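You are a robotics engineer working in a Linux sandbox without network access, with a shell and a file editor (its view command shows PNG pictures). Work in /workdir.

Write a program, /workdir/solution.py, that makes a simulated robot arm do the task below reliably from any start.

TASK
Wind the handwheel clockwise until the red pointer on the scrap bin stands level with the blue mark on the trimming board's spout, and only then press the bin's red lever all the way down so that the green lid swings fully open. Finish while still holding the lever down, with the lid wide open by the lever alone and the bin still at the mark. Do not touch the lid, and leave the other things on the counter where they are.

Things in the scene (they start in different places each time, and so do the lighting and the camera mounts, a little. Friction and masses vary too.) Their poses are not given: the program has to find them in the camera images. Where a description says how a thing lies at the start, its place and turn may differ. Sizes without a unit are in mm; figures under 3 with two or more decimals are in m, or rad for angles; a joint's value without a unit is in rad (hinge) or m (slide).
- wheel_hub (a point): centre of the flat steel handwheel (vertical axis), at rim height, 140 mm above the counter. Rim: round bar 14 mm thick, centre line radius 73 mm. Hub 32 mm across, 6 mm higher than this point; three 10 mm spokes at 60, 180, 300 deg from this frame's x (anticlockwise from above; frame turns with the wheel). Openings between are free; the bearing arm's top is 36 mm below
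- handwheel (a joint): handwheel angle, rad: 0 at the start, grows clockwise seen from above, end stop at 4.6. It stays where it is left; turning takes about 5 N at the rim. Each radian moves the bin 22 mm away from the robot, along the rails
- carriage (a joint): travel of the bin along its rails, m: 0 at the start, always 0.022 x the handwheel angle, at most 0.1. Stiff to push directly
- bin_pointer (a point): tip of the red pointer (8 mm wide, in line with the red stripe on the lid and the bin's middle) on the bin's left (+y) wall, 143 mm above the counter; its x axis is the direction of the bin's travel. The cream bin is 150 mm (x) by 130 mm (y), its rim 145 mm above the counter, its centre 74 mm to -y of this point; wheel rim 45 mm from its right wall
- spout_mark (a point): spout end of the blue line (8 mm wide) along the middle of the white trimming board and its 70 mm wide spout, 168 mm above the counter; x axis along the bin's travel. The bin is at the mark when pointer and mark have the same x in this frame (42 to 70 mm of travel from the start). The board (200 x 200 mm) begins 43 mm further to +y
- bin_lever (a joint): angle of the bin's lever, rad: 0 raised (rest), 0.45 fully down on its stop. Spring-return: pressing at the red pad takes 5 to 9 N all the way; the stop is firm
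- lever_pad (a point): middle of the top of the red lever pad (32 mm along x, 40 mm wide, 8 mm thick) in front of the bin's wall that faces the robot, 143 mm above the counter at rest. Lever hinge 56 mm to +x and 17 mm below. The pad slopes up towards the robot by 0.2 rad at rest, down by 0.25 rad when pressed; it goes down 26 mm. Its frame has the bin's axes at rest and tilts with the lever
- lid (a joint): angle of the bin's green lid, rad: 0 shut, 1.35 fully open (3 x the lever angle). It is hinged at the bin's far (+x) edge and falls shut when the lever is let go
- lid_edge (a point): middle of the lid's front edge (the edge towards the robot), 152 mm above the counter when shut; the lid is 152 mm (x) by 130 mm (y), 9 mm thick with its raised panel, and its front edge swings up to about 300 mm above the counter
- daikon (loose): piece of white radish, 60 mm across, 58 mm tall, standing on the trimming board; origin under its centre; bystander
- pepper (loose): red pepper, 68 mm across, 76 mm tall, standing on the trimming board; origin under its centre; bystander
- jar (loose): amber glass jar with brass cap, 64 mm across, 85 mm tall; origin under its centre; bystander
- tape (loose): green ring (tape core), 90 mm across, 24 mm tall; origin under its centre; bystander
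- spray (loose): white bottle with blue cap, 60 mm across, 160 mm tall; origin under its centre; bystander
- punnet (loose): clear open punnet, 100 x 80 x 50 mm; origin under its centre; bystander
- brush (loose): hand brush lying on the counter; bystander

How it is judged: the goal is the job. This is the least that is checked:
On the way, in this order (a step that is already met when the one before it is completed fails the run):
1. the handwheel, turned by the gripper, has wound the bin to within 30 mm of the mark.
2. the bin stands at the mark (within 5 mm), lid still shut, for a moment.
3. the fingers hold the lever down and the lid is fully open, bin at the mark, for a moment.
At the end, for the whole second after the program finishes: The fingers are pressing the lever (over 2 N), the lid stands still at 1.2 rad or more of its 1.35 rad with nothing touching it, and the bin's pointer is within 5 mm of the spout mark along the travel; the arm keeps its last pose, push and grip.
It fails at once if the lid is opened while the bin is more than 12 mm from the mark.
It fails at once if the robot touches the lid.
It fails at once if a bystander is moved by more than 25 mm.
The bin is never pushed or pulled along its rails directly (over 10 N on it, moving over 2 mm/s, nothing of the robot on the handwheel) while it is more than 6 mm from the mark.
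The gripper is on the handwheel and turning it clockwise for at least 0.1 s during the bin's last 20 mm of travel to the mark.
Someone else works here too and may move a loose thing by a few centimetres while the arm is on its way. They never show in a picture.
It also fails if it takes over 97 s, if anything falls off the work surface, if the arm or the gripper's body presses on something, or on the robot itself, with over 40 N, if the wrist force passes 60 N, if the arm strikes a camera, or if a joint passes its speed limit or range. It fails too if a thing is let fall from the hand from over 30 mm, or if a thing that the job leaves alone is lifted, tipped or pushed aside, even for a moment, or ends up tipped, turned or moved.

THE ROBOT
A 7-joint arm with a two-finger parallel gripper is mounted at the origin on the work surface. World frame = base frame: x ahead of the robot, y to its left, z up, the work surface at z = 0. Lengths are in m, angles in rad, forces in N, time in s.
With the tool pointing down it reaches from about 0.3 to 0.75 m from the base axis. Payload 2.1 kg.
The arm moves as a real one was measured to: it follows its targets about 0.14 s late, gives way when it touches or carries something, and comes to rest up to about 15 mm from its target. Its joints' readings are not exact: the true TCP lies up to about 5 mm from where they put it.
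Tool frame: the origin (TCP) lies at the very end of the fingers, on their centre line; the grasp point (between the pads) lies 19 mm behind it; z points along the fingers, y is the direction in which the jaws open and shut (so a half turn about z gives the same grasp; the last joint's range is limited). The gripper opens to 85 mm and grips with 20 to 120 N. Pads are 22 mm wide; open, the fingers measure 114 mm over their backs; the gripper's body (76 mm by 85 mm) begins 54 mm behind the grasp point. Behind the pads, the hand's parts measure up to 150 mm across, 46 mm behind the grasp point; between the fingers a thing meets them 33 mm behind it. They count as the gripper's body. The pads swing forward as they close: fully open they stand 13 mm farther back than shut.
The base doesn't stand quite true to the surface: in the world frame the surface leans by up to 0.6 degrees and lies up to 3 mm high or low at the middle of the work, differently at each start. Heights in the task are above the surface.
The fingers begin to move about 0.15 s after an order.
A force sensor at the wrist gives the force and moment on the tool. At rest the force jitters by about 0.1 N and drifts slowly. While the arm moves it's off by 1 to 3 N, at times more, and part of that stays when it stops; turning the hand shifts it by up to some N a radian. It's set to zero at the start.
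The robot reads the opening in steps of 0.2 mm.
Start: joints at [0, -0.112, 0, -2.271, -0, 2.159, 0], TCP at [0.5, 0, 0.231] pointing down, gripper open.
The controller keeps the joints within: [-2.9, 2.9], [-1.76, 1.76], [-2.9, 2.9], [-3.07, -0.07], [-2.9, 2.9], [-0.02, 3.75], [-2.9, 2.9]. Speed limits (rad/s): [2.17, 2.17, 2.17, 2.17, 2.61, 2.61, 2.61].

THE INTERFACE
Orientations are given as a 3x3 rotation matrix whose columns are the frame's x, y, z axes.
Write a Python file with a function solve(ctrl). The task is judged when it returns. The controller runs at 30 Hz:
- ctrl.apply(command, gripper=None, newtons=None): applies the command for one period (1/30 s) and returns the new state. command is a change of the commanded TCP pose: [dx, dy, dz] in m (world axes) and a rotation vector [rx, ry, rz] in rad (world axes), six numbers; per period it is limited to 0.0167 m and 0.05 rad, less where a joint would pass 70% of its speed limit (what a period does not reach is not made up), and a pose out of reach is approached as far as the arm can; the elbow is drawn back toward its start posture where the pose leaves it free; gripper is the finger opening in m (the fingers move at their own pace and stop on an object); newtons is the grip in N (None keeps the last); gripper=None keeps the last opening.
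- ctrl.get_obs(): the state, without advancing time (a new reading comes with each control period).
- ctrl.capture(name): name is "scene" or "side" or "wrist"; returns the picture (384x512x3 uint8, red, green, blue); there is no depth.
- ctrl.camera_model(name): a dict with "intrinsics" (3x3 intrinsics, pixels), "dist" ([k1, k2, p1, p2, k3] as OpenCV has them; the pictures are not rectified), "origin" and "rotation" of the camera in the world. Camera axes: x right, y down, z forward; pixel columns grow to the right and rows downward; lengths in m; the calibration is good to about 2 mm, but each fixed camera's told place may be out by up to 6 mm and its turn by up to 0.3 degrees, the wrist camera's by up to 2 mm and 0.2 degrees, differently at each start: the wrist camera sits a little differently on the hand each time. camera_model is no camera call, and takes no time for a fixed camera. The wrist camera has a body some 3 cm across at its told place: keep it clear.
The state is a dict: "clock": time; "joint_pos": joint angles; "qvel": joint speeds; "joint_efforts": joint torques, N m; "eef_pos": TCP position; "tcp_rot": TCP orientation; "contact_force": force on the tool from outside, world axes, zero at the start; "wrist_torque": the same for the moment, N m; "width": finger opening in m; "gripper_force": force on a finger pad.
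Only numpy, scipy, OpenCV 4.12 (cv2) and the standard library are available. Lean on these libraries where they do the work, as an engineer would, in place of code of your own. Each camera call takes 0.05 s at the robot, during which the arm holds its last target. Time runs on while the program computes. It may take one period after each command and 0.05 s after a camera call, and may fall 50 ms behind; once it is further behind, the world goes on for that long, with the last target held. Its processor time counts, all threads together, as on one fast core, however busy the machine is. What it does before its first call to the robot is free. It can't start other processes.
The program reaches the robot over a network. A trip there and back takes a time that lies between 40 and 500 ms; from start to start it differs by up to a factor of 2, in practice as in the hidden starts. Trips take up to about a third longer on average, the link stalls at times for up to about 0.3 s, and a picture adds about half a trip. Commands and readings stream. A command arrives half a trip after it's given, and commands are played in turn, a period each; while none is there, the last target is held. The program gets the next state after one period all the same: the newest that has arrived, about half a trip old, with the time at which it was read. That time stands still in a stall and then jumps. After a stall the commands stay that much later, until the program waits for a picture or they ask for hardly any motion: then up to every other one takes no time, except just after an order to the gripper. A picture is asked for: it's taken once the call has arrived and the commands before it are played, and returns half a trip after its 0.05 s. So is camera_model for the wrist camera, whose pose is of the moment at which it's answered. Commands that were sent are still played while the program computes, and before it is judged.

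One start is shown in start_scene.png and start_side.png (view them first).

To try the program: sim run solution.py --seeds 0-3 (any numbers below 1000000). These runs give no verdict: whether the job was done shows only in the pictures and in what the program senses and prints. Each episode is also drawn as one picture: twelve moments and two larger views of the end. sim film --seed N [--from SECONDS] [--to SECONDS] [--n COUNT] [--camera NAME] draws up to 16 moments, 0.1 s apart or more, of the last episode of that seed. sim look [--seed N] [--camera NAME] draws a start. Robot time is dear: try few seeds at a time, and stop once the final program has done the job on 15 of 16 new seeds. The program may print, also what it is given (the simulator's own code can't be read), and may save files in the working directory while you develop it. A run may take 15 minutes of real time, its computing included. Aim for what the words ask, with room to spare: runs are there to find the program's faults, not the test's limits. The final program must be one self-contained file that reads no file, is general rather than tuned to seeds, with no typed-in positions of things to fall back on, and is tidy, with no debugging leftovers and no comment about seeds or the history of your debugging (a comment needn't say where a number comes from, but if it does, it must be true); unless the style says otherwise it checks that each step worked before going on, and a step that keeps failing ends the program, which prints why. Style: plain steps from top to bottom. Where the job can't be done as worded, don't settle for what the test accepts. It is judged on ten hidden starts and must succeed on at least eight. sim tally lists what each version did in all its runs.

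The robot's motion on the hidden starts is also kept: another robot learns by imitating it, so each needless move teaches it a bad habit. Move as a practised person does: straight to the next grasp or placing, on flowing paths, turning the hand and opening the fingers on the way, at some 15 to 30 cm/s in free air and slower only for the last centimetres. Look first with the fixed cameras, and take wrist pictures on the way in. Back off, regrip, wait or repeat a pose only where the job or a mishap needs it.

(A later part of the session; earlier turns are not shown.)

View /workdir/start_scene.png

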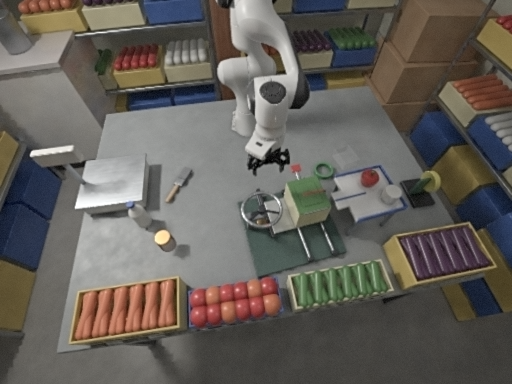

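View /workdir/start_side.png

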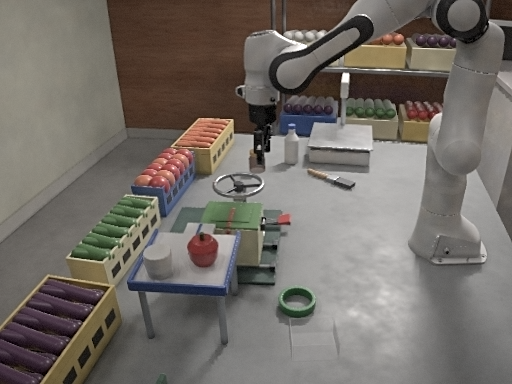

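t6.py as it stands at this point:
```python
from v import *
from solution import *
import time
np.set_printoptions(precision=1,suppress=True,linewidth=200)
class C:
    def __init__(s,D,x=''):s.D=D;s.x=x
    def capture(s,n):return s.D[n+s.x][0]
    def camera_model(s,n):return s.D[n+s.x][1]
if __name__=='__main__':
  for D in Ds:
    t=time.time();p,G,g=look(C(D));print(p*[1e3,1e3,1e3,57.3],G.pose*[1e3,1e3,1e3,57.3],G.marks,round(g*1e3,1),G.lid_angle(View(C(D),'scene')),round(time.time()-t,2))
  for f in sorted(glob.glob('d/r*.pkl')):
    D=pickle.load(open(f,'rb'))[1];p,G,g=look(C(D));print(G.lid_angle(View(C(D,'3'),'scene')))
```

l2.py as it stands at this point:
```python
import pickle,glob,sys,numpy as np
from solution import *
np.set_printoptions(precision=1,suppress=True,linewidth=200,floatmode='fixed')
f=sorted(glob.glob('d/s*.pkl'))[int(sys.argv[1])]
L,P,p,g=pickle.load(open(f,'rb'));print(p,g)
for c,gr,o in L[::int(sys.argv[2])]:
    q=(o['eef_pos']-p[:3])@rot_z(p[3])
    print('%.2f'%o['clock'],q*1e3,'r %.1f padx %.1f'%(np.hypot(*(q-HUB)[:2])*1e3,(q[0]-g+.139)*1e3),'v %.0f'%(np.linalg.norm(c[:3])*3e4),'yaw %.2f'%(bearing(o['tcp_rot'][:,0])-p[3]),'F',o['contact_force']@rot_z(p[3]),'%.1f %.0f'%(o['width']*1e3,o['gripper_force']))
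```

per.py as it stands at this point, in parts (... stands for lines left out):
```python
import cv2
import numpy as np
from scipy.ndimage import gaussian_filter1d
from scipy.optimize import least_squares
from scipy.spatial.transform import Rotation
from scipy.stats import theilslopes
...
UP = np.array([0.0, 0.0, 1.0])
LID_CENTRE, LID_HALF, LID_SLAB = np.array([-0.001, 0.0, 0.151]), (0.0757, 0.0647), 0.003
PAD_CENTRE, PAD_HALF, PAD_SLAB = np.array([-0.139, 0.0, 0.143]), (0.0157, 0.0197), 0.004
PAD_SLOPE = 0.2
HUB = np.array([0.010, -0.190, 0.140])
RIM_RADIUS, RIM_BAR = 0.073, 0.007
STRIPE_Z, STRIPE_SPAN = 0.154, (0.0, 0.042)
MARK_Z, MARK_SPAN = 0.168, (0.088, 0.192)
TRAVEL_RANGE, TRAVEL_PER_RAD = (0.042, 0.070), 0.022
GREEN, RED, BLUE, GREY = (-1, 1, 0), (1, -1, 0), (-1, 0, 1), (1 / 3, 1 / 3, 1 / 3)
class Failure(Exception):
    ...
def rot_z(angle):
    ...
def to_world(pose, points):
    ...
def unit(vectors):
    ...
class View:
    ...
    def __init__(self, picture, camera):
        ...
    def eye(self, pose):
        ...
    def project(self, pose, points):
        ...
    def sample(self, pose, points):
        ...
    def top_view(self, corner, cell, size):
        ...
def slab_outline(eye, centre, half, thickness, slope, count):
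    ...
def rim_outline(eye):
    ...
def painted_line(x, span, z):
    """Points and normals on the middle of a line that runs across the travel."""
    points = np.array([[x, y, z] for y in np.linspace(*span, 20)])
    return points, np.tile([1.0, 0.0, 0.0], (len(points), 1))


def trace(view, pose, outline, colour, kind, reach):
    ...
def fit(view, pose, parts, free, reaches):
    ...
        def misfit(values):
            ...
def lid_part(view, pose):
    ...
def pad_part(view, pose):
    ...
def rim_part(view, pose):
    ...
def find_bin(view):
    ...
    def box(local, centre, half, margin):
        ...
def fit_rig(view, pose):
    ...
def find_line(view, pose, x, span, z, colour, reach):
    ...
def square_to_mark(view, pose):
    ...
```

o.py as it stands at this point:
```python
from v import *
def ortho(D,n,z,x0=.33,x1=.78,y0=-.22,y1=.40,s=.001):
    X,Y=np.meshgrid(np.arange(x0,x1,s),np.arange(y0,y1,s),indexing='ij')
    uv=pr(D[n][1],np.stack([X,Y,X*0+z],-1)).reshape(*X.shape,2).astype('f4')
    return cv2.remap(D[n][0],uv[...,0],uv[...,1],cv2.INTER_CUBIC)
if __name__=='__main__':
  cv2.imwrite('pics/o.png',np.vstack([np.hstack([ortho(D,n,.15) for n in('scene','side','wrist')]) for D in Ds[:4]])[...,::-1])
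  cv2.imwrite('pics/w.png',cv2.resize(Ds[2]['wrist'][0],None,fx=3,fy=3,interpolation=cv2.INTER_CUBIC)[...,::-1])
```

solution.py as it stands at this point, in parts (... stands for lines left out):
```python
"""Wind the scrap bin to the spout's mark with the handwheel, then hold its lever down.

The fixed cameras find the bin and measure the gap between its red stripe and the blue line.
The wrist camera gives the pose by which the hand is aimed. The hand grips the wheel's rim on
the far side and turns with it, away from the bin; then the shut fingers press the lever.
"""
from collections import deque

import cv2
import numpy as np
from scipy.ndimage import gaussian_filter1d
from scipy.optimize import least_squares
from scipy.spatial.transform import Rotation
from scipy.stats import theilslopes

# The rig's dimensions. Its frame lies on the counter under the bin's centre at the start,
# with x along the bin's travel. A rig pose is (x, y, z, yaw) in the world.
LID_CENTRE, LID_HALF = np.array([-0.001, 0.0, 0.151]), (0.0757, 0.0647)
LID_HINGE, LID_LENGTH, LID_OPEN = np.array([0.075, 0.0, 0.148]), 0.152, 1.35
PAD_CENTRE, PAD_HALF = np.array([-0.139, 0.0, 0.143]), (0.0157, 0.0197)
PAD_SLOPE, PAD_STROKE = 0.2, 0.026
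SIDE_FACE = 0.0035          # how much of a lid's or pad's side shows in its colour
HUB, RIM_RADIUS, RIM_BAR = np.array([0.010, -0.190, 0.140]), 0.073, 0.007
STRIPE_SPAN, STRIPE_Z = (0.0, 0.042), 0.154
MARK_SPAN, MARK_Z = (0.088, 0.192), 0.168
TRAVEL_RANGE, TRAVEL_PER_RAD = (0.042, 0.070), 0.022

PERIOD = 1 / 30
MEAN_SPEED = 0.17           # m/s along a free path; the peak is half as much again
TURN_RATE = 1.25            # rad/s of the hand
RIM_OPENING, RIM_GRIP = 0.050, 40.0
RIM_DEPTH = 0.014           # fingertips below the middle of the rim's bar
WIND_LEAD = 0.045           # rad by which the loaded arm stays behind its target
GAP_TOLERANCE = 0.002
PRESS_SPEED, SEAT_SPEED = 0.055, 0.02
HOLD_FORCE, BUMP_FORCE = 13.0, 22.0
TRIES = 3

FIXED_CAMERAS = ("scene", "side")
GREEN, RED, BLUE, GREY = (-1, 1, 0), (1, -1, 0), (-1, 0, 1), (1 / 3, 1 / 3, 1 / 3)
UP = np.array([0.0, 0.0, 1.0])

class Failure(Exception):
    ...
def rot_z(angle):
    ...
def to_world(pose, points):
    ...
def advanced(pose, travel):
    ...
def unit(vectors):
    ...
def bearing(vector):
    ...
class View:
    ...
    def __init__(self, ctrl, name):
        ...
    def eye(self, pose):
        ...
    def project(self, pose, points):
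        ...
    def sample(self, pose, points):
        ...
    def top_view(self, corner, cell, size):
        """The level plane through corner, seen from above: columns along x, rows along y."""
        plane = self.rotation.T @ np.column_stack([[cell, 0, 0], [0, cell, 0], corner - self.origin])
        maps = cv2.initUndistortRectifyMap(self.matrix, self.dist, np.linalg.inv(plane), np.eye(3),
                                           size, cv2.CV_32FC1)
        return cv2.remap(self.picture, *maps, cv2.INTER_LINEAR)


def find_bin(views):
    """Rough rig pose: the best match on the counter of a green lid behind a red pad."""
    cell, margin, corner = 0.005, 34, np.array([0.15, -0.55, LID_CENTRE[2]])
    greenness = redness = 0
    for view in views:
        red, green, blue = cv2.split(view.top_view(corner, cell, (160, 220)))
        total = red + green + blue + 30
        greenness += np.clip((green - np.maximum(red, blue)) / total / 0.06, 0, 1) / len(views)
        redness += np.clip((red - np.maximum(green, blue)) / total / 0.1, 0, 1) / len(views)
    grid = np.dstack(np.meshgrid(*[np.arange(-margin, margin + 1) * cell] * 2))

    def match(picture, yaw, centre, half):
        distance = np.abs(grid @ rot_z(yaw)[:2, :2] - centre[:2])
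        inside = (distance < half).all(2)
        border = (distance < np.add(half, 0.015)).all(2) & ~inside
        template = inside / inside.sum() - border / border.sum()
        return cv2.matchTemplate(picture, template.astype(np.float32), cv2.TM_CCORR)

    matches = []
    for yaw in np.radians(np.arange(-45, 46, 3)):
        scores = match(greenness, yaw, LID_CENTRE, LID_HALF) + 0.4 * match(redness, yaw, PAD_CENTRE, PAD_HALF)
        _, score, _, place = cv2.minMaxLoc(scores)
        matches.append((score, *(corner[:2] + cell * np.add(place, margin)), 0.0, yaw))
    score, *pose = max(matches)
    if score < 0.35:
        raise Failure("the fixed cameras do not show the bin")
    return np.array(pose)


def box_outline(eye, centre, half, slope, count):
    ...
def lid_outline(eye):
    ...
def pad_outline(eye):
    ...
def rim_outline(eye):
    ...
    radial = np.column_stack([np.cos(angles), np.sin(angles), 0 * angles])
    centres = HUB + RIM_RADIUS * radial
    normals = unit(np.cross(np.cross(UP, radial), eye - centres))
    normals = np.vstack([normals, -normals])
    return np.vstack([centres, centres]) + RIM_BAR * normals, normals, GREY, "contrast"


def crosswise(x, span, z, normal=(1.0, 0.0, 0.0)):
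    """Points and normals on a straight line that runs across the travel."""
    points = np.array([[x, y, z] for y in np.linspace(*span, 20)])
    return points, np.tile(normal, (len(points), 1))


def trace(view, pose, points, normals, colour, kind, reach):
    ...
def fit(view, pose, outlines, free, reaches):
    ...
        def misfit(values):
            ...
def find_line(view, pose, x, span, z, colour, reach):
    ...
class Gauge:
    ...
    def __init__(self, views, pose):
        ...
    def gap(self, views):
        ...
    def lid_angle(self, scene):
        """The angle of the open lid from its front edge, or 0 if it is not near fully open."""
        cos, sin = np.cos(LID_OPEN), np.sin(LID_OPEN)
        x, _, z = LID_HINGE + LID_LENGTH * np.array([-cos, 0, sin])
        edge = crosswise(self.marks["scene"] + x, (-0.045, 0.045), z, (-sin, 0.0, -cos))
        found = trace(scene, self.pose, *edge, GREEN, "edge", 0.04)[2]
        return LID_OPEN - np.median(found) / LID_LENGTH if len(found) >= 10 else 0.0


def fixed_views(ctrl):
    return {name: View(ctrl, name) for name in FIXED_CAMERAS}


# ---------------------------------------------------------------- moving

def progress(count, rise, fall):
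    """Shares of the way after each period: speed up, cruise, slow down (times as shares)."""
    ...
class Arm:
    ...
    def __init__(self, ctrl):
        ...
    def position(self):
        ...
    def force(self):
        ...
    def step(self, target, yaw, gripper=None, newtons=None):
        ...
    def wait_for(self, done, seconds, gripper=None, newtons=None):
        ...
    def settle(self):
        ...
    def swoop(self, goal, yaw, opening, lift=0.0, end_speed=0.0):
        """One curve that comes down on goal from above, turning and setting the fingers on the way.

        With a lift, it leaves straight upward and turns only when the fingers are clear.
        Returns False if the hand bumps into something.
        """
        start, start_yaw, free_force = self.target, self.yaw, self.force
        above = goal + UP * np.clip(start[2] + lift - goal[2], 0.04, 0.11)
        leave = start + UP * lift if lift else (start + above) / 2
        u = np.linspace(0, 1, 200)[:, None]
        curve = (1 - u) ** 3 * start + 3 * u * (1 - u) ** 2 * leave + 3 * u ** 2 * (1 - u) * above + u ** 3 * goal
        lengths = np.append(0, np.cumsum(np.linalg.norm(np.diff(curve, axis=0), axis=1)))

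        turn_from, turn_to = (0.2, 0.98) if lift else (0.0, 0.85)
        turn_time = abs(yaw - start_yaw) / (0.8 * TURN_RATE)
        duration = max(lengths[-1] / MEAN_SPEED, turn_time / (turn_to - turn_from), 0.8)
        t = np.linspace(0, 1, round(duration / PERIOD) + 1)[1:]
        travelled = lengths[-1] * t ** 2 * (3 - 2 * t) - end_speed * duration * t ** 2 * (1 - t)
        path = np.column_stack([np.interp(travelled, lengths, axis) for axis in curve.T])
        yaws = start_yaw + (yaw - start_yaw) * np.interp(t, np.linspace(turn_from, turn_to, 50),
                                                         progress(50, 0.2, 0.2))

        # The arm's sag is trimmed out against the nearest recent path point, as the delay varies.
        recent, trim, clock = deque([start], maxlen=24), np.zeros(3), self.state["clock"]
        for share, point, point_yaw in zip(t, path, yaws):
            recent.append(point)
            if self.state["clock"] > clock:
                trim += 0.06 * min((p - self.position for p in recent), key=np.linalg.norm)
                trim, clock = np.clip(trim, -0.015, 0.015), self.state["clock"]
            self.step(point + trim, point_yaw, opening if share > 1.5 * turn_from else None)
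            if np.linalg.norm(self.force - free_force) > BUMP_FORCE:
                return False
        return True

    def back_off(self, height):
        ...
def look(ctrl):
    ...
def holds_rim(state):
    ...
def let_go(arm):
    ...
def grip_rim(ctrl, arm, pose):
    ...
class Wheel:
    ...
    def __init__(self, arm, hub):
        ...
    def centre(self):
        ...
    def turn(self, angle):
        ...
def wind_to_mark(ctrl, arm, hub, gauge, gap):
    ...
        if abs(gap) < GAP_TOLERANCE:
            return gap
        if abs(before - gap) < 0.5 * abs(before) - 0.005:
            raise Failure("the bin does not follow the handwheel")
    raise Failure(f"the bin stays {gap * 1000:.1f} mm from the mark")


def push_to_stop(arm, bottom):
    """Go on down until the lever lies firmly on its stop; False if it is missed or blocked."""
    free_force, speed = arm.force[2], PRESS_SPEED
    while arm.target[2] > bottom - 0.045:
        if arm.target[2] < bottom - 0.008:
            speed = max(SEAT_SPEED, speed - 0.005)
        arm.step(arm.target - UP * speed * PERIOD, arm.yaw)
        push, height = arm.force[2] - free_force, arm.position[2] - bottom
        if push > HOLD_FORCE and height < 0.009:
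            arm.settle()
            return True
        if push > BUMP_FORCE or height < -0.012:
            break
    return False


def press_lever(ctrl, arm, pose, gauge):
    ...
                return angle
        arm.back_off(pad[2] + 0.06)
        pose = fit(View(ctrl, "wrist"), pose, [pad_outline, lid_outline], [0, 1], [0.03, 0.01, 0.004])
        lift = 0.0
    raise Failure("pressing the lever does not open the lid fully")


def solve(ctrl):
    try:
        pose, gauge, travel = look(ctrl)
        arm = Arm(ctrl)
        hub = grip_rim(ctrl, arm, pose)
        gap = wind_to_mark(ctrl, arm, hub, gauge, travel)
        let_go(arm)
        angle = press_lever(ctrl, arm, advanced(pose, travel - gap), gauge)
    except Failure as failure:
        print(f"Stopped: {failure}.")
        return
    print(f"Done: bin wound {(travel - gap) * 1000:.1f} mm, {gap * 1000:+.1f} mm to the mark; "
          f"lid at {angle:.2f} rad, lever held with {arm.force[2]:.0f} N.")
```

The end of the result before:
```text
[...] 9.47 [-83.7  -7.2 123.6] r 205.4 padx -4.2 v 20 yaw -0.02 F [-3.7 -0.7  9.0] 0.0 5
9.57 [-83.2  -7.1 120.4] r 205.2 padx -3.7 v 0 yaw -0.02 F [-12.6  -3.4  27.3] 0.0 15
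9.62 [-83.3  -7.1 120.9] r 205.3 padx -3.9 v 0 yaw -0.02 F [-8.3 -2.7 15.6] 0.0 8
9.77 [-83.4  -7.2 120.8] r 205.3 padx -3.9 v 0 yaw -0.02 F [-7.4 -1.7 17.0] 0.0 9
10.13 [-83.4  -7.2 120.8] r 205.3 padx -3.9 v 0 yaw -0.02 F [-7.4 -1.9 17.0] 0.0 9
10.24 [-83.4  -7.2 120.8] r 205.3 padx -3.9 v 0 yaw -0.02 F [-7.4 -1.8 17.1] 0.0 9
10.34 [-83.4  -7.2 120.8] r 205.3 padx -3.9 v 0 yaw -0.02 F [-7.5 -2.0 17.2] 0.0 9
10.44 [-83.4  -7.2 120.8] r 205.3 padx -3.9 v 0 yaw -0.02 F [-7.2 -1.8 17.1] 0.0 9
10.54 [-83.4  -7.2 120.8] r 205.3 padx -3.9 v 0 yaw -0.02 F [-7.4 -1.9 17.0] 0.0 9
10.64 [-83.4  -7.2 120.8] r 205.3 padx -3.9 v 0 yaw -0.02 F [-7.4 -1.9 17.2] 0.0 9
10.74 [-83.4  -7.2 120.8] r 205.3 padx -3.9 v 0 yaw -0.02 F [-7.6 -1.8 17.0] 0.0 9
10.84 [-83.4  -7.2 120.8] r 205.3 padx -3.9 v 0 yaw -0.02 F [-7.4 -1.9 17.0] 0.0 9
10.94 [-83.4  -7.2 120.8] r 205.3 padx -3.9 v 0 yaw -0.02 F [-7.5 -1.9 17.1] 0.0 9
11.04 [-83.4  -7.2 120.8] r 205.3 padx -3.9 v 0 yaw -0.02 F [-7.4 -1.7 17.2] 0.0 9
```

```bash
cd /workdir; python3 - <<'E'
s=open('solution.py').read()
def rep(a,b):
    global s
    assert s.count(a)==1,a
    s=s.replace(a,b)
def between(a,b,new):
    global s
    i=s.index(a);j=s.index(b,i);s=s[:i]+new+s[j:]
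rep("from collections import deque\n\n","")
rep("from scipy.ndimage","from scipy.interpolate import BPoly\nfrom scipy.ndimage")
rep("RIM_DEPTH = 0.014 ","RIM_DEPTH = 0.012 ")
rep("PRESS_SPEED, SEAT_SPEED = 0.055, 0.02\n","""PRESS_FROM = 0.030          # height over the pad at which the straight way down begins
PRESS_AHEAD = 0.002         # aim beyond the pad's middle, as the loaded arm gives way backward
PRESS_SPEED, SEAT_SPEED = 0.05, 0.018
""")
rep('''def crosswise(x, span, z, normal=(1.0, 0.0, 0.0)):''','def crosswise(x, span, z):')
rep("np.tile(normal, (len(points), 1))\n","np.tile([1.0, 0.0, 0.0], (len(points), 1))\n")
rep('''def find_bin(views):''','''def tint(colours, channel):
    """By how much one channel exceeds the other two, as a share of the brightness."""
    others = np.delete(colours, channel, axis=-1).max(-1)
    return (colours[..., channel] - others) / (colours.sum(-1) + 30)


def find_bin(views):''')
between("    greenness = redness = 0","    grid =","""    tops = np.array([view.top_view(corner, cell, (160, 220)) for view in views])
    greenness = np.clip(tint(tops, 1) / 0.06, 0, 1).mean(0)
    redness = np.clip(tint(tops, 0) / 0.1, 0, 1).mean(0)
""")
between('        """The angle of the open lid',"\n\ndef fixed_views",'''        """The lid's angle: where green begins on the arc of its front edge. 0 if none is seen."""
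        angles, y = np.meshgrid(np.linspace(1.0, LID_OPEN + 0.2, 56), np.linspace(-0.04, 0.04, 9))
        arcs = LID_HINGE + np.dstack([-LID_LENGTH * np.cos(angles), y, LID_LENGTH * np.sin(angles)])
        colours = scene.sample(advanced(self.pose, self.marks["scene"]), arcs)
        green = np.median(tint(colours, 1), axis=0) > 0.035
        return angles[0, green.argmax()] if green.any() else 0.0
''')
between("        above = goal + UP","        turn_from, turn_to","""        above = goal + UP * np.clip(start[2] + lift - goal[2], 0.02, 0.08)
        leave = [start + UP * lift] * 2 if lift else [(start + above) / 2]
        curve = BPoly(np.array([start, *leave, above, above, goal])[:, None], [0, 1])(np.linspace(0, 1, 200))
        lengths = np.append(0, np.cumsum(np.linalg.norm(np.diff(curve, axis=0), axis=1)))

""")
between("        # The arm's sag","            if np.linalg.norm(self.force - free","""        for share, point, point_yaw in zip(t, path, yaws):
            self.step(point, point_yaw, opening if share > 1.5 * turn_from else None)
""")
between("def push_to_stop","def solve(",'''def push_to_stop(arm, pad):
    """Go straight down until the lever lies firmly on its stop; False if it is missed or blocked."""
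    bottom = pad[2] - PAD_STROKE
    free_force, clock = arm.force[2], arm.state["clock"] + 0.25
    touching, pushes = False, []
    while arm.target[2] > bottom - 0.045:
        speed = np.interp(arm.target[2] - bottom, [-0.002, 0.010], [SEAT_SPEED, PRESS_SPEED])
        move = -UP * speed * PERIOD
        if not touching and arm.state["clock"] > clock:
            move[:2] = 0.05 * (pad - arm.position)[:2]      # trims out the arm's sideways sag
            clock = arm.state["clock"]
        arm.step(arm.target + move, arm.yaw)
        pushes.append(arm.force[2] - free_force)
        push, height = min(pushes[-3:]), arm.position[2] - bottom
        touching = touching or pushes[-1] > 3.0
        if push > HOLD_FORCE and height < 0.009:
            arm.settle()
            return True
        if push > BUMP_FORCE or height < -0.012:
            break
    return False


def press_lever(ctrl, arm, pose):
    """Press the pad with shut fingers, the hand's narrow side to the lid, and keep it down."""
    lift = 0.07
    for _ in range(TRIES):
        pad = to_world(pose, PAD_CENTRE + [PRESS_AHEAD, 0, 0])
        if arm.swoop(pad + UP * PRESS_FROM, pose[3], 0.0, lift, PRESS_SPEED) and push_to_stop(arm, pad):
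            return
        arm.back_off(pad[2] + 0.07)
        pose = fit(View(ctrl, "wrist"), pose, [pad_outline, lid_outline], [0, 1], [0.03, 0.01, 0.004])
        lift = 0.0
    raise Failure("the fingers do not get the lever down to its stop")


''')
rep('''        angle = press_lever(ctrl, arm, advanced(pose, travel - gap), gauge)
''','''        press_lever(ctrl, arm, advanced(pose, travel - gap))
        angle = gauge.lid_angle(View(ctrl, "scene"))
        if angle < LID_OPEN - 0.1:
            raise Failure("the lever is down, but the lid is not seen fully open")
''')
open('solution.py','w').write(s)
E
python3 t6.py | cut -c 1-30,150-; python3 t6.py | tail -2;  cat solution.py logw.py > dev.py; sim run dev.py --seeds 3-6
cat > l3.py <<'E'
import pickle,glob,sys,numpy as np
from solution import *
np.set_printoptions(precision=1,suppress=True,linewidth=200,floatmode='fixed')
for f in sorted(glob.glob('d/s*.pkl'))[-int(sys.argv[1]):]:
    L,P,p,g=pickle.load(open(f,'rb'))
    Q=np.array([(o['eef_pos']-p[:3])@rot_z(p[3]) for _,_,o in L]);F=np.array([o['contact_force'] for _,_,o in L]);G=np.array([o['gripper_force'] for _,_,o in L]);W=np.array([o['width'] for _,_,o in L])
    h=np.flatnonzero((G>25)&(W>.01));i,j=h[0],h[-1];n=np.linalg.norm(F,axis=1)
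    k=j+20+np.argmax(F[j+20:,2]>3.5)
    pad=PAD_CENTRE+[g,0,0];u=j+np.argmax(Q[j:,2]>.147);d=np.argmax(Q[:,2]<.147)
    print('g%.0f'%(g*1e3),'pre-grip',(Q[i-6]-HUB-[.073,0,0])*1e3,'r in/out %.0f %.0f'%(np.hypot(*(Q[d]-HUB)[:2])*1e3,np.hypot(*(Q[u]-HUB)[:2])*1e3),'F appr %.0f grip %.0f wind %.0f transit %.0f press %.0f'%(n[:i-6].max(),n[i-6:i+3].max(),n[i+3:j].max(),n[j+8:k-1].max(),n[k:].max()),'touch',(Q[k]-pad)*1e3,'end',(Q[-1]-pad)*1e3,F[-1]@rot_z(p[3]),'minFz %.0f'%F[-30:,2].min())
E
python3 l3.py 4; python3 l2.py -1 3
```

```text
[571.3 -34.7   0.3 -11.7] [565
[586.6 114.3  -4.    9.6] [585
[562.7  69.4  -4.2 -10.1] [560
[564.9 127.5  -4.6   1.3] [560
[606.5 103.8  -4.8  -5.7] [605
[618.8  68.3  -1.9 -10. ] [615
[580.9  50.7   0.1  -3.6] [5809
[568.9  18.6  -2.   -7. ] [565
1.4100000000000001
1.46
1.4100000000000001
1.46
seed 3: ran (12.91 s, 0.05 s of it while the program computed)
  peaks (forces smoothed over 0.04 s; joint_speed as a share of its limit): {'wrist_N': 18.55, 'joint_speed': 0.51}
  printed:
    gap 44.4 at 0.49
    gap 0.1 at 5.72
    Done: bin wound 44.3 mm, +0.1 mm to the mark; lid at 1.38 rad, lever held with 16 N.
seed 4: ran (14.32 s, 0.05 s of it while the program computed)
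  peaks (forces smoothed over 0.04 s; joint_speed as a share of its limit): {'wrist_N': 19.44, 'joint_speed': 0.56}
  printed:
    gap 59.3 at 0.55
    gap -0.3 at 7.58
    Done: bin wound 59.7 mm, -0.3 mm to the mark; lid at 1.42 rad, lever held with 16 N.
seed 5: ran (13.36 s, 0.05 s of it while the program computed)
  peaks (forces smoothed over 0.04 s; joint_speed as a share of its limit): {'wrist_N': 19.58, 'joint_speed': 0.53}
  printed:
    gap 44.5 at 0.78
    gap -0.0 at 6.08
    Done: bin wound 44.5 mm, -0.0 mm to the mark; lid at 1.42 rad, lever held with 17 N.
seed 6: ran (15.07 s, 0.1 s of it while the program computed)
  peaks (forces smoothed over 0.04 s; joint_speed as a share of its limit): {'wrist_N': 19.68, 'joint_speed': 0.57}
  printed:
    gap 70.9 at 0.59
    gap -1.1 at 7.24
    Done: bin wound 72.0 mm, -1.1 mm to the mark; lid at 1.44 rad, lever held with 18 N.
seed 3 drawn, picture: /workdir/pics/film_17_3.png
seed 4 drawn, picture: /workdir/pics/film_17_4.png
seed 5 drawn, picture: /workdir/pics/film_17_5.png
seed 6 drawn, picture: /workdir/pics/film_17_6.png
4 run
g44 pre-grip [ -3.8   3.7 -14.8] r in/out 67 66 F appr 2 grip 6 wind 8 transit 2 press 19 touch [ 1.6 -0.6  0.5] end [ -0.5  -0.6 -23.4] [-8.1 -1.7 16.7] minFz 16
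g44 pre-grip [ -4.9   3.3 -16.3] r in/out 66 66 F appr 3 grip 11 wind 7 transit 3 press 20 touch [ 1.9 -0.0  3.7] end [ -0.5   0.1 -21.0] [-7.7 -1.9 17.8] minFz 17
g59 pre-grip [ -5.2   1.9 -17.8] r in/out 65 68 F appr 4 grip 13 wind 7 transit 2 press 19 touch [1.3 0.2 2.0] end [ -0.9   0.0 -21.7] [-8.7 -1.7 17.2] minFz 16
g71 pre-grip [ -4.6   2.2 -16.5] r in/out 66 71 F appr 3 grip 11 wind 8 transit 3 press 24 touch [2.8 1.0 0.0] end [  0.4   1.0 -23.4] [-8.5 -0.8 17.8] minFz 18
[ 0.6  0.1  0.0 -0.1] 0.07090135256430544
0.67 [-77.4 -55.6 231.1] r 160.3 padx -9.3 v 9 yaw 0.06 F [ 0.0 -0.1  0.1] 85.4 0
0.78 [-77.4 -55.6 231.1] r 160.3 padx -9.3 v 57 yaw 0.06 F [ 0.1 -0.1 -0.0] 85.4 0
0.87 [-77.4 -55.6 231.1] r 160.3 padx -9.3 v 99 yaw 0.07 F [0.3 0.0 0.3] 85.4 0
0.95 [-77.5 -56.1 230.8] r 159.9 padx -9.4 v 135 yaw 0.10 F [-0.4  1.1 -0.3] 75.5 0
0.95 [-77.5 -56.1 230.8] r 159.9 padx -9.4 v 166 yaw 0.10 F [-0.4  1.1 -0.3] 75.5 0
0.95 [-77.5 -56.1 230.8] r 159.9 padx -9.4 v 190 yaw 0.10 F [-0.4  1.1 -0.3] 75.5 0
1.27 [-69.6 -67.2 227.5] r 146.3 padx -1.5 v 209 yaw 0.26 F [ 0.0 -0.5 -0.0] 49.9 0
1.37 [-66.5 -68.7 227.0] r 143.4 padx 1.6 v 221 yaw 0.31 F [-0.7  0.4 -0.3] 49.9 0
1.47 [-59.3 -74.1 227.2] r 135.1 padx 8.8 v 228 yaw 0.41 F [-1.0  1.3  0.2] 49.9 0
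1.56 [-48.9 -83.2 227.1] r 121.9 padx 19.2 v 229 yaw 0.52 F [-0.8 -0.4  1.7] 49.9 0
1.67 [-33.1 -97.9 225.7] r 101.7 padx 35.0 v 224 yaw 0.64 F [-2.5  0.2  0.6] 49.9 0
1.77 [ -16.2 -113.3  223.1] r 81.1 padx 51.9 v 213 yaw 0.77 F [-1.3  0.5  0.4] 49.9 0
1.87 [   1.3 -128.8  219.4] r 61.8 padx 69.4 v 197 yaw 0.89 F [-1.8 -0.2  0.4] 49.9 0
1.98 [  19.9 -145.6  214.8] r 45.5 padx 88.0 v 174 yaw 1.02 F [-1.4 -0.1 -0.6] 49.9 0
2.08 [  36.8 -160.8  209.8] r 39.6 padx 104.9 v 146 yaw 1.14 F [-2.4 -0.2  0.0] 49.9 0
2.17 [  52.6 -174.4  202.3] r 45.4 padx 120.7 v 112 yaw 1.27 F [-0.6 -1.1 -0.1] 49.9 0
2.27 [  63.6 -183.6  190.9] r 54.0 padx 131.7 v 71 yaw 1.37 F [-0.4 -0.6  0.3] 49.9 0
2.38 [  71.2 -189.4  172.3] r 61.2 padx 139.3 v 25 yaw 1.47 F [-1.8 -0.8 -0.3] 49.9 0
2.44 [  73.9 -190.6  159.9] r 63.9 padx 142.0 v 0 yaw 1.51 F [-1.5 -1.6 -0.2] 49.9 0
2.58 [  76.4 -189.9  138.6] r 66.4 padx 144.5 v 0 yaw 1.54 F [-0.7 -1.0  0.1] 49.9 0
2.67 [  77.4 -188.8  129.2] r 67.5 padx 145.5 v 0 yaw 1.55 F [-1.2 -0.2 -0.5] 49.9 0
2.77 [  78.0 -187.9  123.9] r 68.0 padx 146.1 v 0 yaw 1.56 F [-1.4 -1.1 -0.4] 49.9 0
2.88 [  78.2 -187.7  123.4] r 68.3 padx 146.3 v 0 yaw 1.56 F [-1.5 -0.9 -0.1] 46.5 0
2.97 [  78.6 -187.8  123.7] r 68.7 padx 146.7 v 0 yaw 1.56 F [-1.5 -0.9 -0.1] 33.1 0
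3.08 [  80.0 -187.9  124.2] r 70.0 padx 148.1 v 0 yaw 1.56 F [ 7.6  0.4 -7.4] 16.7 5
3.17 [  81.3 -188.0  124.5] r 71.3 padx 149.4 v 11 yaw 1.57 F [-0.5 -0.1 -0.3] 13.4 41
3.27 [  81.3 -188.0  124.5] r 71.3 padx 149.4 v 32 yaw 1.57 F [-0.6 -0.8 -0.4] 13.4 40
3.38 [  81.3 -188.0  124.5] r 71.3 padx 149.4 v 54 yaw 1.57 F [-0.6 -0.9  0.1] 13.4 40
3.48 [  81.3 -188.0  124.5] r 71.3 padx 149.4 v 76 yaw 1.57 F [-0.4 -0.1  0.1] 13.4 40
3.58 [  81.3 -188.3  124.5] r 71.3 padx 149.4 v 91 yaw 1.56 F [ 0.4  0.1 -1.0] 13.4 41
3.67 [  81.3 -190.4  124.5] r 71.3 padx 149.4 v 91 yaw 1.53 F [ 1.3  0.2 -2.9] 13.4 42
3.73 [  81.2 -193.7  124.5] r 71.3 padx 149.3 v 91 yaw 1.48 F [ 2.3  0.3 -2.4] 13.4 42
3.86 [  80.3 -202.6  124.5] r 71.5 padx 148.4 v 92 yaw 1.36 F [ 2.4  1.2 -2.4] 13.4 41
3.98 [  78.1 -212.7  124.6] r 71.8 padx 146.2 v 91 yaw 1.23 F [-1.6  3.0 -0.0] 13.4 40
4.08 [  75.0 -220.9  124.5] r 72.0 padx 143.1 v 91 yaw 1.10 F [-5.1  2.6  3.4] 13.4 41
4.17 [  71.3 -228.0  124.6] r 72.1 padx 139.4 v 91 yaw 0.99 F [-5.2  4.3  3.4] 13.4 41
4.27 [  66.3 -235.2  124.6] r 72.2 padx 134.4 v 91 yaw 0.87 F [-4.6  4.4  4.9] 13.4 42
4.37 [  60.2 -242.0  124.7] r 72.3 padx 128.3 v 92 yaw 0.74 F [-3.0  5.0  3.1] 13.4 42
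4.46 [  54.2 -247.4  124.7] r 72.4 padx 122.3 v 92 yaw 0.63 F [-3.6  4.5  2.7] 13.4 43
4.57 [  46.5 -252.8  124.8] r 72.6 padx 114.6 v 92 yaw 0.49 F [-3.2  3.2  3.8] 13.4 44
4.67 [  38.0 -257.3  124.9] r 72.9 padx 106.1 v 92 yaw 0.36 F [-3.1  3.1  4.2] 13.4 44
4.78 [  29.8 -260.3  125.0] r 73.1 padx 97.9 v 92 yaw 0.23 F [-2.1  3.1  3.9] 13.4 45
4.88 [  21.2 -262.4  125.1] r 73.3 padx 89.3 v 92 yaw 0.11 F [-1.7  2.8  2.9] 13.4 46
4.96 [  13.8 -263.3  125.1] r 73.4 padx 81.9 v 92 yaw 0.00 F [-2.1  2.5  3.3] 13.4 47
5.08 [   3.4 -263.3  125.2] r 73.6 padx 71.5 v 93 yaw -0.14 F [-1.7  1.2  3.2] 13.4 48
5.17 [  -4.7 -262.2  125.3] r 73.7 padx 63.4 v 93 yaw -0.26 F [-2.4  1.0  3.0] 13.4 48
5.27 [ -13.6 -259.9  125.3] r 73.7 padx 54.5 v 93 yaw -0.38 F [-2.9 -0.0  2.2] 13.4 48
5.38 [ -22.8 -256.1  125.4] r 73.8 padx 45.3 v 93 yaw -0.52 F [-1.6 -0.5  3.0] 13.4 49
5.47 [ -30.9 -251.4  125.5] r 73.8 padx 37.2 v 93 yaw -0.65 F [-2.0 -1.8  4.4] 13.4 49
5.58 [ -38.4 -245.7  125.5] r 73.8 padx 29.7 v 89 yaw -0.78 F [-2.7 -2.2  4.9] 13.4 48
5.67 [ -44.7 -239.7  125.6] r 73.9 padx 23.4 v 78 yaw -0.90 F [-3.4 -1.9  5.0] 13.4 47
5.78 [ -51.1 -231.7  125.6] r 73.9 padx 17.0 v 66 yaw -1.03 F [-4.4 -2.7  4.5] 13.4 46
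5.87 [ -55.5 -224.3  125.7] r 73.9 padx 12.6 v 54 yaw -1.15 F [-3.6 -1.5  3.6] 13.4 45
5.97 [ -59.4 -215.5  125.7] r 73.9 padx 8.7 v 42 yaw -1.28 F [-3.4 -1.5  3.9] 13.4 44
6.07 [ -61.5 -208.7  125.7] r 73.9 padx 6.6 v 30 yaw -1.37 F [-3.8 -2.6  4.2] 13.4 43
6.17 [ -62.9 -201.6  125.7] r 73.8 padx 5.2 v 18 yaw -1.47 F [-3.5 -2.7  3.4] 13.4 42
6.28 [ -63.5 -196.3  125.7] r 73.8 padx 4.6 v 6 yaw -1.54 F [-3.2 -2.5  4.5] 13.4 42
6.37 [ -63.7 -192.4  125.7] r 73.8 padx 4.4 v 0 yaw -1.59 F [-3.5 -2.5  3.7] 13.4 42
6.47 [ -63.7 -189.1  125.7] r 73.7 padx 4.4 v 0 yaw -1.64 F [-3.5 -2.6  3.5] 13.4 41
6.57 [ -63.7 -187.3  125.7] r 73.7 padx 4.4 v 0 yaw -1.66 F [-3.7 -3.4  3.6] 13.4 41
6.66 [ -63.6 -186.4  125.7] r 73.7 padx 4.5 v 0 yaw -1.67 F [-3.7 -3.3  3.6] 13.4 40
6.78 [ -63.6 -185.9  125.7] r 73.7 padx 4.5 v 0 yaw -1.68 F [-3.4 -3.4  3.8] 13.4 40
7.35 [ -63.6 -185.7  125.7] r 73.7 padx 4.5 v 0 yaw -1.68 F [-3.7 -3.3  3.7] 13.4 40
7.44 [ -63.6 -185.7  125.7] r 73.7 padx 4.5 v 0 yaw -1.68 F [-3.4 -3.5  3.8] 13.4 40
7.55 [ -62.6 -185.1  125.6] r 72.8 padx 5.5 v 0 yaw -1.68 F [ 0.6 -2.4 -0.4] 23.0 0
7.65 [ -61.2 -182.8  125.5] r 71.6 padx 6.9 v 21 yaw -1.68 F [ 0.6 -1.5 -0.1] 37.9 0
7.74 [ -60.6 -181.0  125.4] r 71.2 padx 7.5 v 44 yaw -1.68 F [ 0.8 -1.3  0.2] 49.6 0
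7.85 [ -60.4 -180.2  125.4] r 71.1 padx 7.7 v 64 yaw -1.68 F [ 0.5 -1.3  0.1] 49.9 0
7.95 [ -60.4 -180.4  125.6] r 71.0 padx 7.7 v 83 yaw -1.68 F [ 0.5 -1.8 -0.1] 49.9 0
8.05 [ -59.7 -180.7  127.8] r 70.3 padx 8.4 v 99 yaw -1.68 F [ 0.7 -1.9 -0.7] 49.9 0
8.15 [ -59.6 -180.5  132.8] r 70.3 padx 8.5 v 114 yaw -1.68 F [ 0.2 -1.9 -0.2] 49.9 0
8.24 [ -60.1 -179.6  140.2] r 70.8 padx 8.0 v 126 yaw -1.68 F [ 0.9 -1.7 -1.1] 49.9 0
8.35 [ -60.0 -176.2  151.8] r 71.4 padx 8.1 v 136 yaw -1.64 F [ 0.4 -2.7  0.6] 49.9 0
8.45 [ -59.7 -169.8  163.1] r 72.6 padx 8.4 v 143 yaw -1.56 F [ 0.3 -1.6  0.2] 47.5 0
8.55 [ -59.6 -160.3  172.7] r 75.7 padx 8.5 v 149 yaw -1.46 F [ 0.4 -1.8  1.3] 33.1 0
8.65 [ -59.7 -148.6  179.5] r 81.1 padx 8.4 v 152 yaw -1.35 F [ 1.0 -1.7  1.4] 17.9 0
8.73 [ -59.5 -137.8  183.2] r 87.0 padx 8.6 v 154 yaw -1.25 F [ 0.6 -1.4  1.2] 5.4 0
8.84 [ -59.1 -122.3  185.9] r 96.8 padx 9.0 v 153 yaw -1.12 F [ 1.1 -1.5  0.6] 0.0 0
8.94 [ -58.8 -106.8  187.0] r 108.0 padx 9.3 v 150 yaw -0.99 F [ 0.1 -1.4 -0.6] 0.0 0
9.04 [-58.6 -90.9 187.4] r 120.6 padx 9.4 v 144 yaw -0.87 F [ 1.2 -1.1  0.8] 0.0 0
9.14 [-58.8 -75.2 187.5] r 133.9 padx 9.3 v 137 yaw -0.75 F [0.4 0.2 0.7] 0.0 0
9.25 [-59.5 -59.0 187.5] r 148.3 padx 8.6 v 127 yaw -0.61 F [ 0.1 -1.5 -0.2] 0.0 0
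9.34 [-60.3 -46.0 187.5] r 160.3 padx 7.8 v 115 yaw -0.50 F [ 1.6 -0.1 -0.9] 0.0 0
9.44 [-61.5 -32.8 187.5] r 172.7 padx 6.6 v 101 yaw -0.38 F [ 0.8  0.4 -0.2] 0.0 0
9.55 [-63.1 -19.8 187.5] r 185.2 padx 5.0 v 85 yaw -0.25 F [-0.0  0.4  0.0] 0.0 0
9.64 [-64.4 -10.3 187.5] r 194.5 padx 3.7 v 67 yaw -0.16 F [ 0.0  0.4 -0.2] 0.0 0
9.75 [-65.9  -1.8 186.4] r 202.9 padx 2.2 v 50 yaw -0.08 F [-0.3  0.1  0.4] 0.0 0
9.81 [-66.2   0.8 184.5] r 205.5 padx 1.9 v 50 yaw -0.05 F [0.2 0.5 1.0] 0.0 0
9.94 [-66.2   2.3 177.1] r 206.8 padx 1.9 v 50 yaw -0.03 F [-0.5  0.2 -0.1] 0.0 0
10.05 [-66.1   2.2 170.9] r 206.7 padx 2.0 v 50 yaw -0.02 F [0.0 0.3 0.3] 0.0 0
10.15 [-65.8   2.1 165.7] r 206.5 padx 2.3 v 50 yaw -0.02 F [ 0.4 -0.1  0.6] 0.0 0
10.24 [-65.6   2.1 161.2] r 206.4 padx 2.5 v 50 yaw -0.02 F [ 0.0 -0.3  0.7] 0.0 0
10.35 [-65.5   2.0 156.0] r 206.3 padx 2.6 v 50 yaw -0.02 F [-0.4  0.3 -0.3] 0.0 0
10.44 [-65.4   1.8 151.5] r 206.1 padx 2.7 v 50 yaw -0.02 F [-0.1  0.1 -0.3] 0.0 0
10.48 [-65.3   1.6 149.5] r 205.9 padx 2.8 v 50 yaw -0.02 F [-0.1  0.7  0.1] 0.0 0
10.65 [-65.3   1.0 143.0] r 205.3 padx 2.8 v 50 yaw -0.02 F [-3.8 -0.5  9.8] -0.0 5
10.74 [-65.4   1.0 142.9] r 205.3 padx 2.7 v 40 yaw -0.02 F [-3.4 -0.0  7.4] -0.0 3
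10.84 [-65.5   1.0 142.6] r 205.4 padx 2.6 v 30 yaw -0.02 F [-3.6 -0.0  9.4] -0.0 4
10.95 [-65.9   1.0 141.1] r 205.5 padx 2.2 v 23 yaw -0.02 F [-4.1 -0.2  9.4] -0.0 4
11.05 [-66.6   1.0 138.5] r 205.8 padx 1.5 v 18 yaw -0.02 F [-4.2  0.0  9.5] -0.0 4
11.15 [-67.2   1.0 135.1] r 206.0 padx 0.9 v 18 yaw -0.02 F [-3.2  0.2  9.0] -0.0 4
11.24 [-67.7   1.0 132.1] r 206.2 padx 0.4 v 18 yaw -0.02 F [-4.2 -0.3  9.3] -0.0 5
11.34 [-67.9   1.0 129.9] r 206.2 padx 0.2 v 18 yaw -0.02 F [-4.6  0.0 10.3] -0.0 5
11.44 [-68.0   1.0 128.7] r 206.3 padx 0.1 v 18 yaw -0.02 F [-4.9 -0.1 10.4] -0.0 5
11.55 [-68.0   1.0 127.7] r 206.3 padx 0.1 v 18 yaw -0.02 F [-4.7 -0.1 10.7] -0.0 5
11.64 [-68.1   1.0 126.5] r 206.3 padx 0.0 v 18 yaw -0.02 F [-4.7 -0.2 10.5] -0.0 5
11.75 [-68.1   1.0 124.7] r 206.3 padx 0.0 v 18 yaw -0.02 F [-4.4 -0.1 10.4] -0.0 5
11.84 [-68.0   1.0 122.8] r 206.3 padx 0.1 v 18 yaw -0.02 F [-3.9 -0.2  9.8] -0.0 5
11.95 [-67.8   1.0 120.2] r 206.2 padx 0.2 v 18 yaw -0.02 F [-4.1 -0.5  9.1] -0.0 5
12.05 [-67.7   1.0 119.7] r 206.2 padx 0.4 v 18 yaw -0.02 F [-9.2 -0.9 17.0] -0.0 9
12.14 [-67.7   1.0 119.7] r 206.2 padx 0.4 v 0 yaw -0.02 F [-8.9 -1.0 17.2] -0.0 9
12.22 [-67.7   1.0 119.7] r 206.2 padx 0.4 v 0 yaw -0.02 F [-8.6 -0.7 17.5] -0.0 9
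12.22 [-67.7   1.0 119.7] r 206.2 padx 0.4 v 0 yaw -0.02 F [-8.6 -0.7 17.5] -0.0 9
12.75 [-67.7   1.0 119.7] r 206.2 padx 0.4 v 0 yaw -0.02 F [-8.5 -0.7 17.6] -0.0 10
12.84 [-67.7   1.0 119.6] r 206.2 padx 0.4 v 0 yaw -0.02 F [-8.7 -0.6 17.6] -0.0 10
12.95 [-67.7   1.0 119.6] r 206.2 padx 0.4 v 0 yaw -0.02 F [-8.6 -0.7 17.8] -0.0 10
13.05 [-67.7   1.0 119.6] r 206.2 padx 0.4 v 0 yaw -0.02 F [-8.3 -0.6 17.7] -0.0 10
13.15 [-67.7   1.0 119.6] r 206.2 padx 0.4 v 0 yaw -0.02 F [-8.5 -0.7 17.6] -0.0 10
13.25 [-67.7   1.0 119.6] r 206.2 padx 0.4 v 0 yaw -0.02 F [-8.7 -0.8 17.5] -0.0 10
13.35 [-67.7   1.0 119.6] r 206.2 padx 0.4 v 0 yaw -0.02 F [-8.6 -0.7 17.7] -0.0 10
13.45 [-67.7   1.0 119.6] r 206.2 padx 0.4 v 0 yaw -0.02 F [-8.5 -0.7 17.7] -0.0 10
13.55 [-67.7   1.0 119.6] r 206.2 padx 0.4 v 0 yaw -0.02 F [-8.7 -0.8 17.7] -0.0 10
13.64 [-67.7   1.0 119.6] r 206.2 padx 0.4 v 0 yaw -0.02 F [-8.4 -0.7 17.7] -0.0 10
```

```bash
cd /workdir; sed -i 's/HOLD_FORCE, BUMP_FORCE = 13.0, 22.0/HOLD_FORCE, BUMP_FORCE = 14.0, 22.0/; s/np.linspace(1.0, LID_OPEN + 0.2, 56)/np.linspace(1.0, LID_OPEN + 0.3, 66)/; s/if angle < LID_OPEN - 0.1:/if angle < LID_OPEN - 0.05:/; s/f"lid at {angle:.2f} rad, /f"lid seen at about {angle:.1f} rad, /' solution.py
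cat > inj.py <<'E'

def solve(ctrl):
    pose,gauge,travel=look(ctrl); arm=Arm(ctrl)
    k=0 if travel<.048 else 1 if travel<.062 else 2
    og=gauge.gap
    def gp(v):
        g=og(v);print('gap %.1f'%(g*1e3),ctrl.get_obs()['clock']);return g
    gauge.gap=gp
    hub=grip_rim(ctrl,arm,advanced(pose,[0,.030,0][k])); print('case',k,'hub err',(hub-to_world(pose,HUB)).round(4),arm.state['clock'])
    gap=wind_to_mark(ctrl,arm,hub,gauge,travel+[.005,0,-.006][k]); let_go(arm)
    p=advanced(pose,travel-gap)
    arm.back_off(.27); arm.swoop(to_world(p,[.04,.06,.27]),p[3],.085); arm.settle(); arm.settle()
    v=View(ctrl,'wrist'); q=fit(v,p,[lid_outline],[0,1,3],[.01,.005])
    P,_,s=trace(v,q,*crosswise(0,(0,.042),.154),RED,'line',.008);Q,_,m=trace(v,q,*crosswise(0,(.085,.16),.168),BLUE,'line',.008)
    sl=theilslopes(m,Q[:,1])[0]
    print('wrist gap %.1f / %.1f'%(1e3*(np.median(m)-np.median(s)),1e3*(np.median(m-sl*Q[:,1])-np.median(s-sl*P[:,1]))),len(s),len(m),v.eye(q).round(3))
    cv2.imwrite('pics/chk%d.png'%k,v.picture[...,::-1].astype('u1'))
    arm.swoop(to_world(p,[-.14,0,.25]),p[3],0.0)
    press_lever(ctrl,arm,advanced(p,[-.03,0,0][k])); print(gauge.lid_angle(View(ctrl,'scene')),arm.force,(arm.position-to_world(p,PAD_CENTRE)).round(4))
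E
cat solution.py inj.py > dev.py; sim run dev.py --seeds 4-6; python3 -c "
import cv2,numpy as np
cv2.imwrite('pics/o.png',np.hstack([cv2.imread('pics/chk%d.png'%k) for k in range(3)]))"
```

View /workdir/pics/o.png

```text
seed 4: ran (19.31 s, 0.09 s of it while the program computed)
  peaks (forces smoothed over 0.04 s; joint_speed as a share of its limit): {'wrist_N': 32.15, 'joint_speed': 0.56}
  printed:
    case 1 hub err [ 0.0042 -0.0069  0.    ] 5.1583
    gap 0.7 8.9167
    wrist gap 0.3 / 0.4 20 20 [-0.04   0.062  0.408]
    1.4200000000000002 [-7.19783842 -0.64751443 15.67719469] [-0.0009 -0.0009 -0.0217]
seed 5: stopped at 18.98 s: the program stopped with an error, or used up its computing time (18.98 s, 0.1 s of it while the program computed)
  peaks (forces smoothed over 0.04 s; joint_speed as a share of its limit): {'wrist_N': 8.35, 'joint_speed': 0.53}
  printed:
    Traceback (most recent call last):
      File "/workdir/dev.py", line 515, in solve
        press_lever(ctrl,arm,advanced(p,[-.03,0,0][k])); print(gauge.lid_angle(View(ctrl,'scene')),arm.force,(arm.position-to_world(p,PAD_CENTRE)).round(4))
        ~~~~~~~~~~~^^^^^^^^^^^^^^^^^^^^^^^^^^^^^^^^^^^^
      File "/workdir/dev.py", line 476, in press_lever
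        pose = fit(View(ctrl, "wrist"), pose, [pad_outline, lid_outline], [0, 1], [0.03, 0.01, 0.004])
      File "/workdir/dev.py", line 208, in fit
        raise Failure("the wrist camera does not show the rig")
    program.Failure: the wrist camera does not show the rig
    case 0 hub err [0. 0. 0.] 3.1
    gap -5.1 6.4167
    gap -1.6 8.025
    wrist gap -2.5 / -2.4 20 20 [-0.039  0.059  0.408]
seed 6: ran (21.31 s, 0.09 s of it while the program computed)
  peaks (forces smoothed over 0.04 s; joint_speed as a share of its limit): {'wrist_N': 19.39, 'joint_speed': 0.57}
  printed:
    case 2 hub err [0. 0. 0.] 3.125
    gap 5.2 8.1167
    gap -1.1 9.5917
    wrist gap -2.0 / -1.6 20 20 [-0.039  0.062  0.407]
    1.44 [-8.31379384 -0.14834073 17.77414993] [-0.0009 -0.0004 -0.0234]
seed 4 drawn, picture: /workdir/pics/film_20_4.png
seed 5 drawn, picture: /workdir/pics/film_20_5.png
seed 6 drawn, picture: /workdir/pics/film_20_6.png
3 run
```

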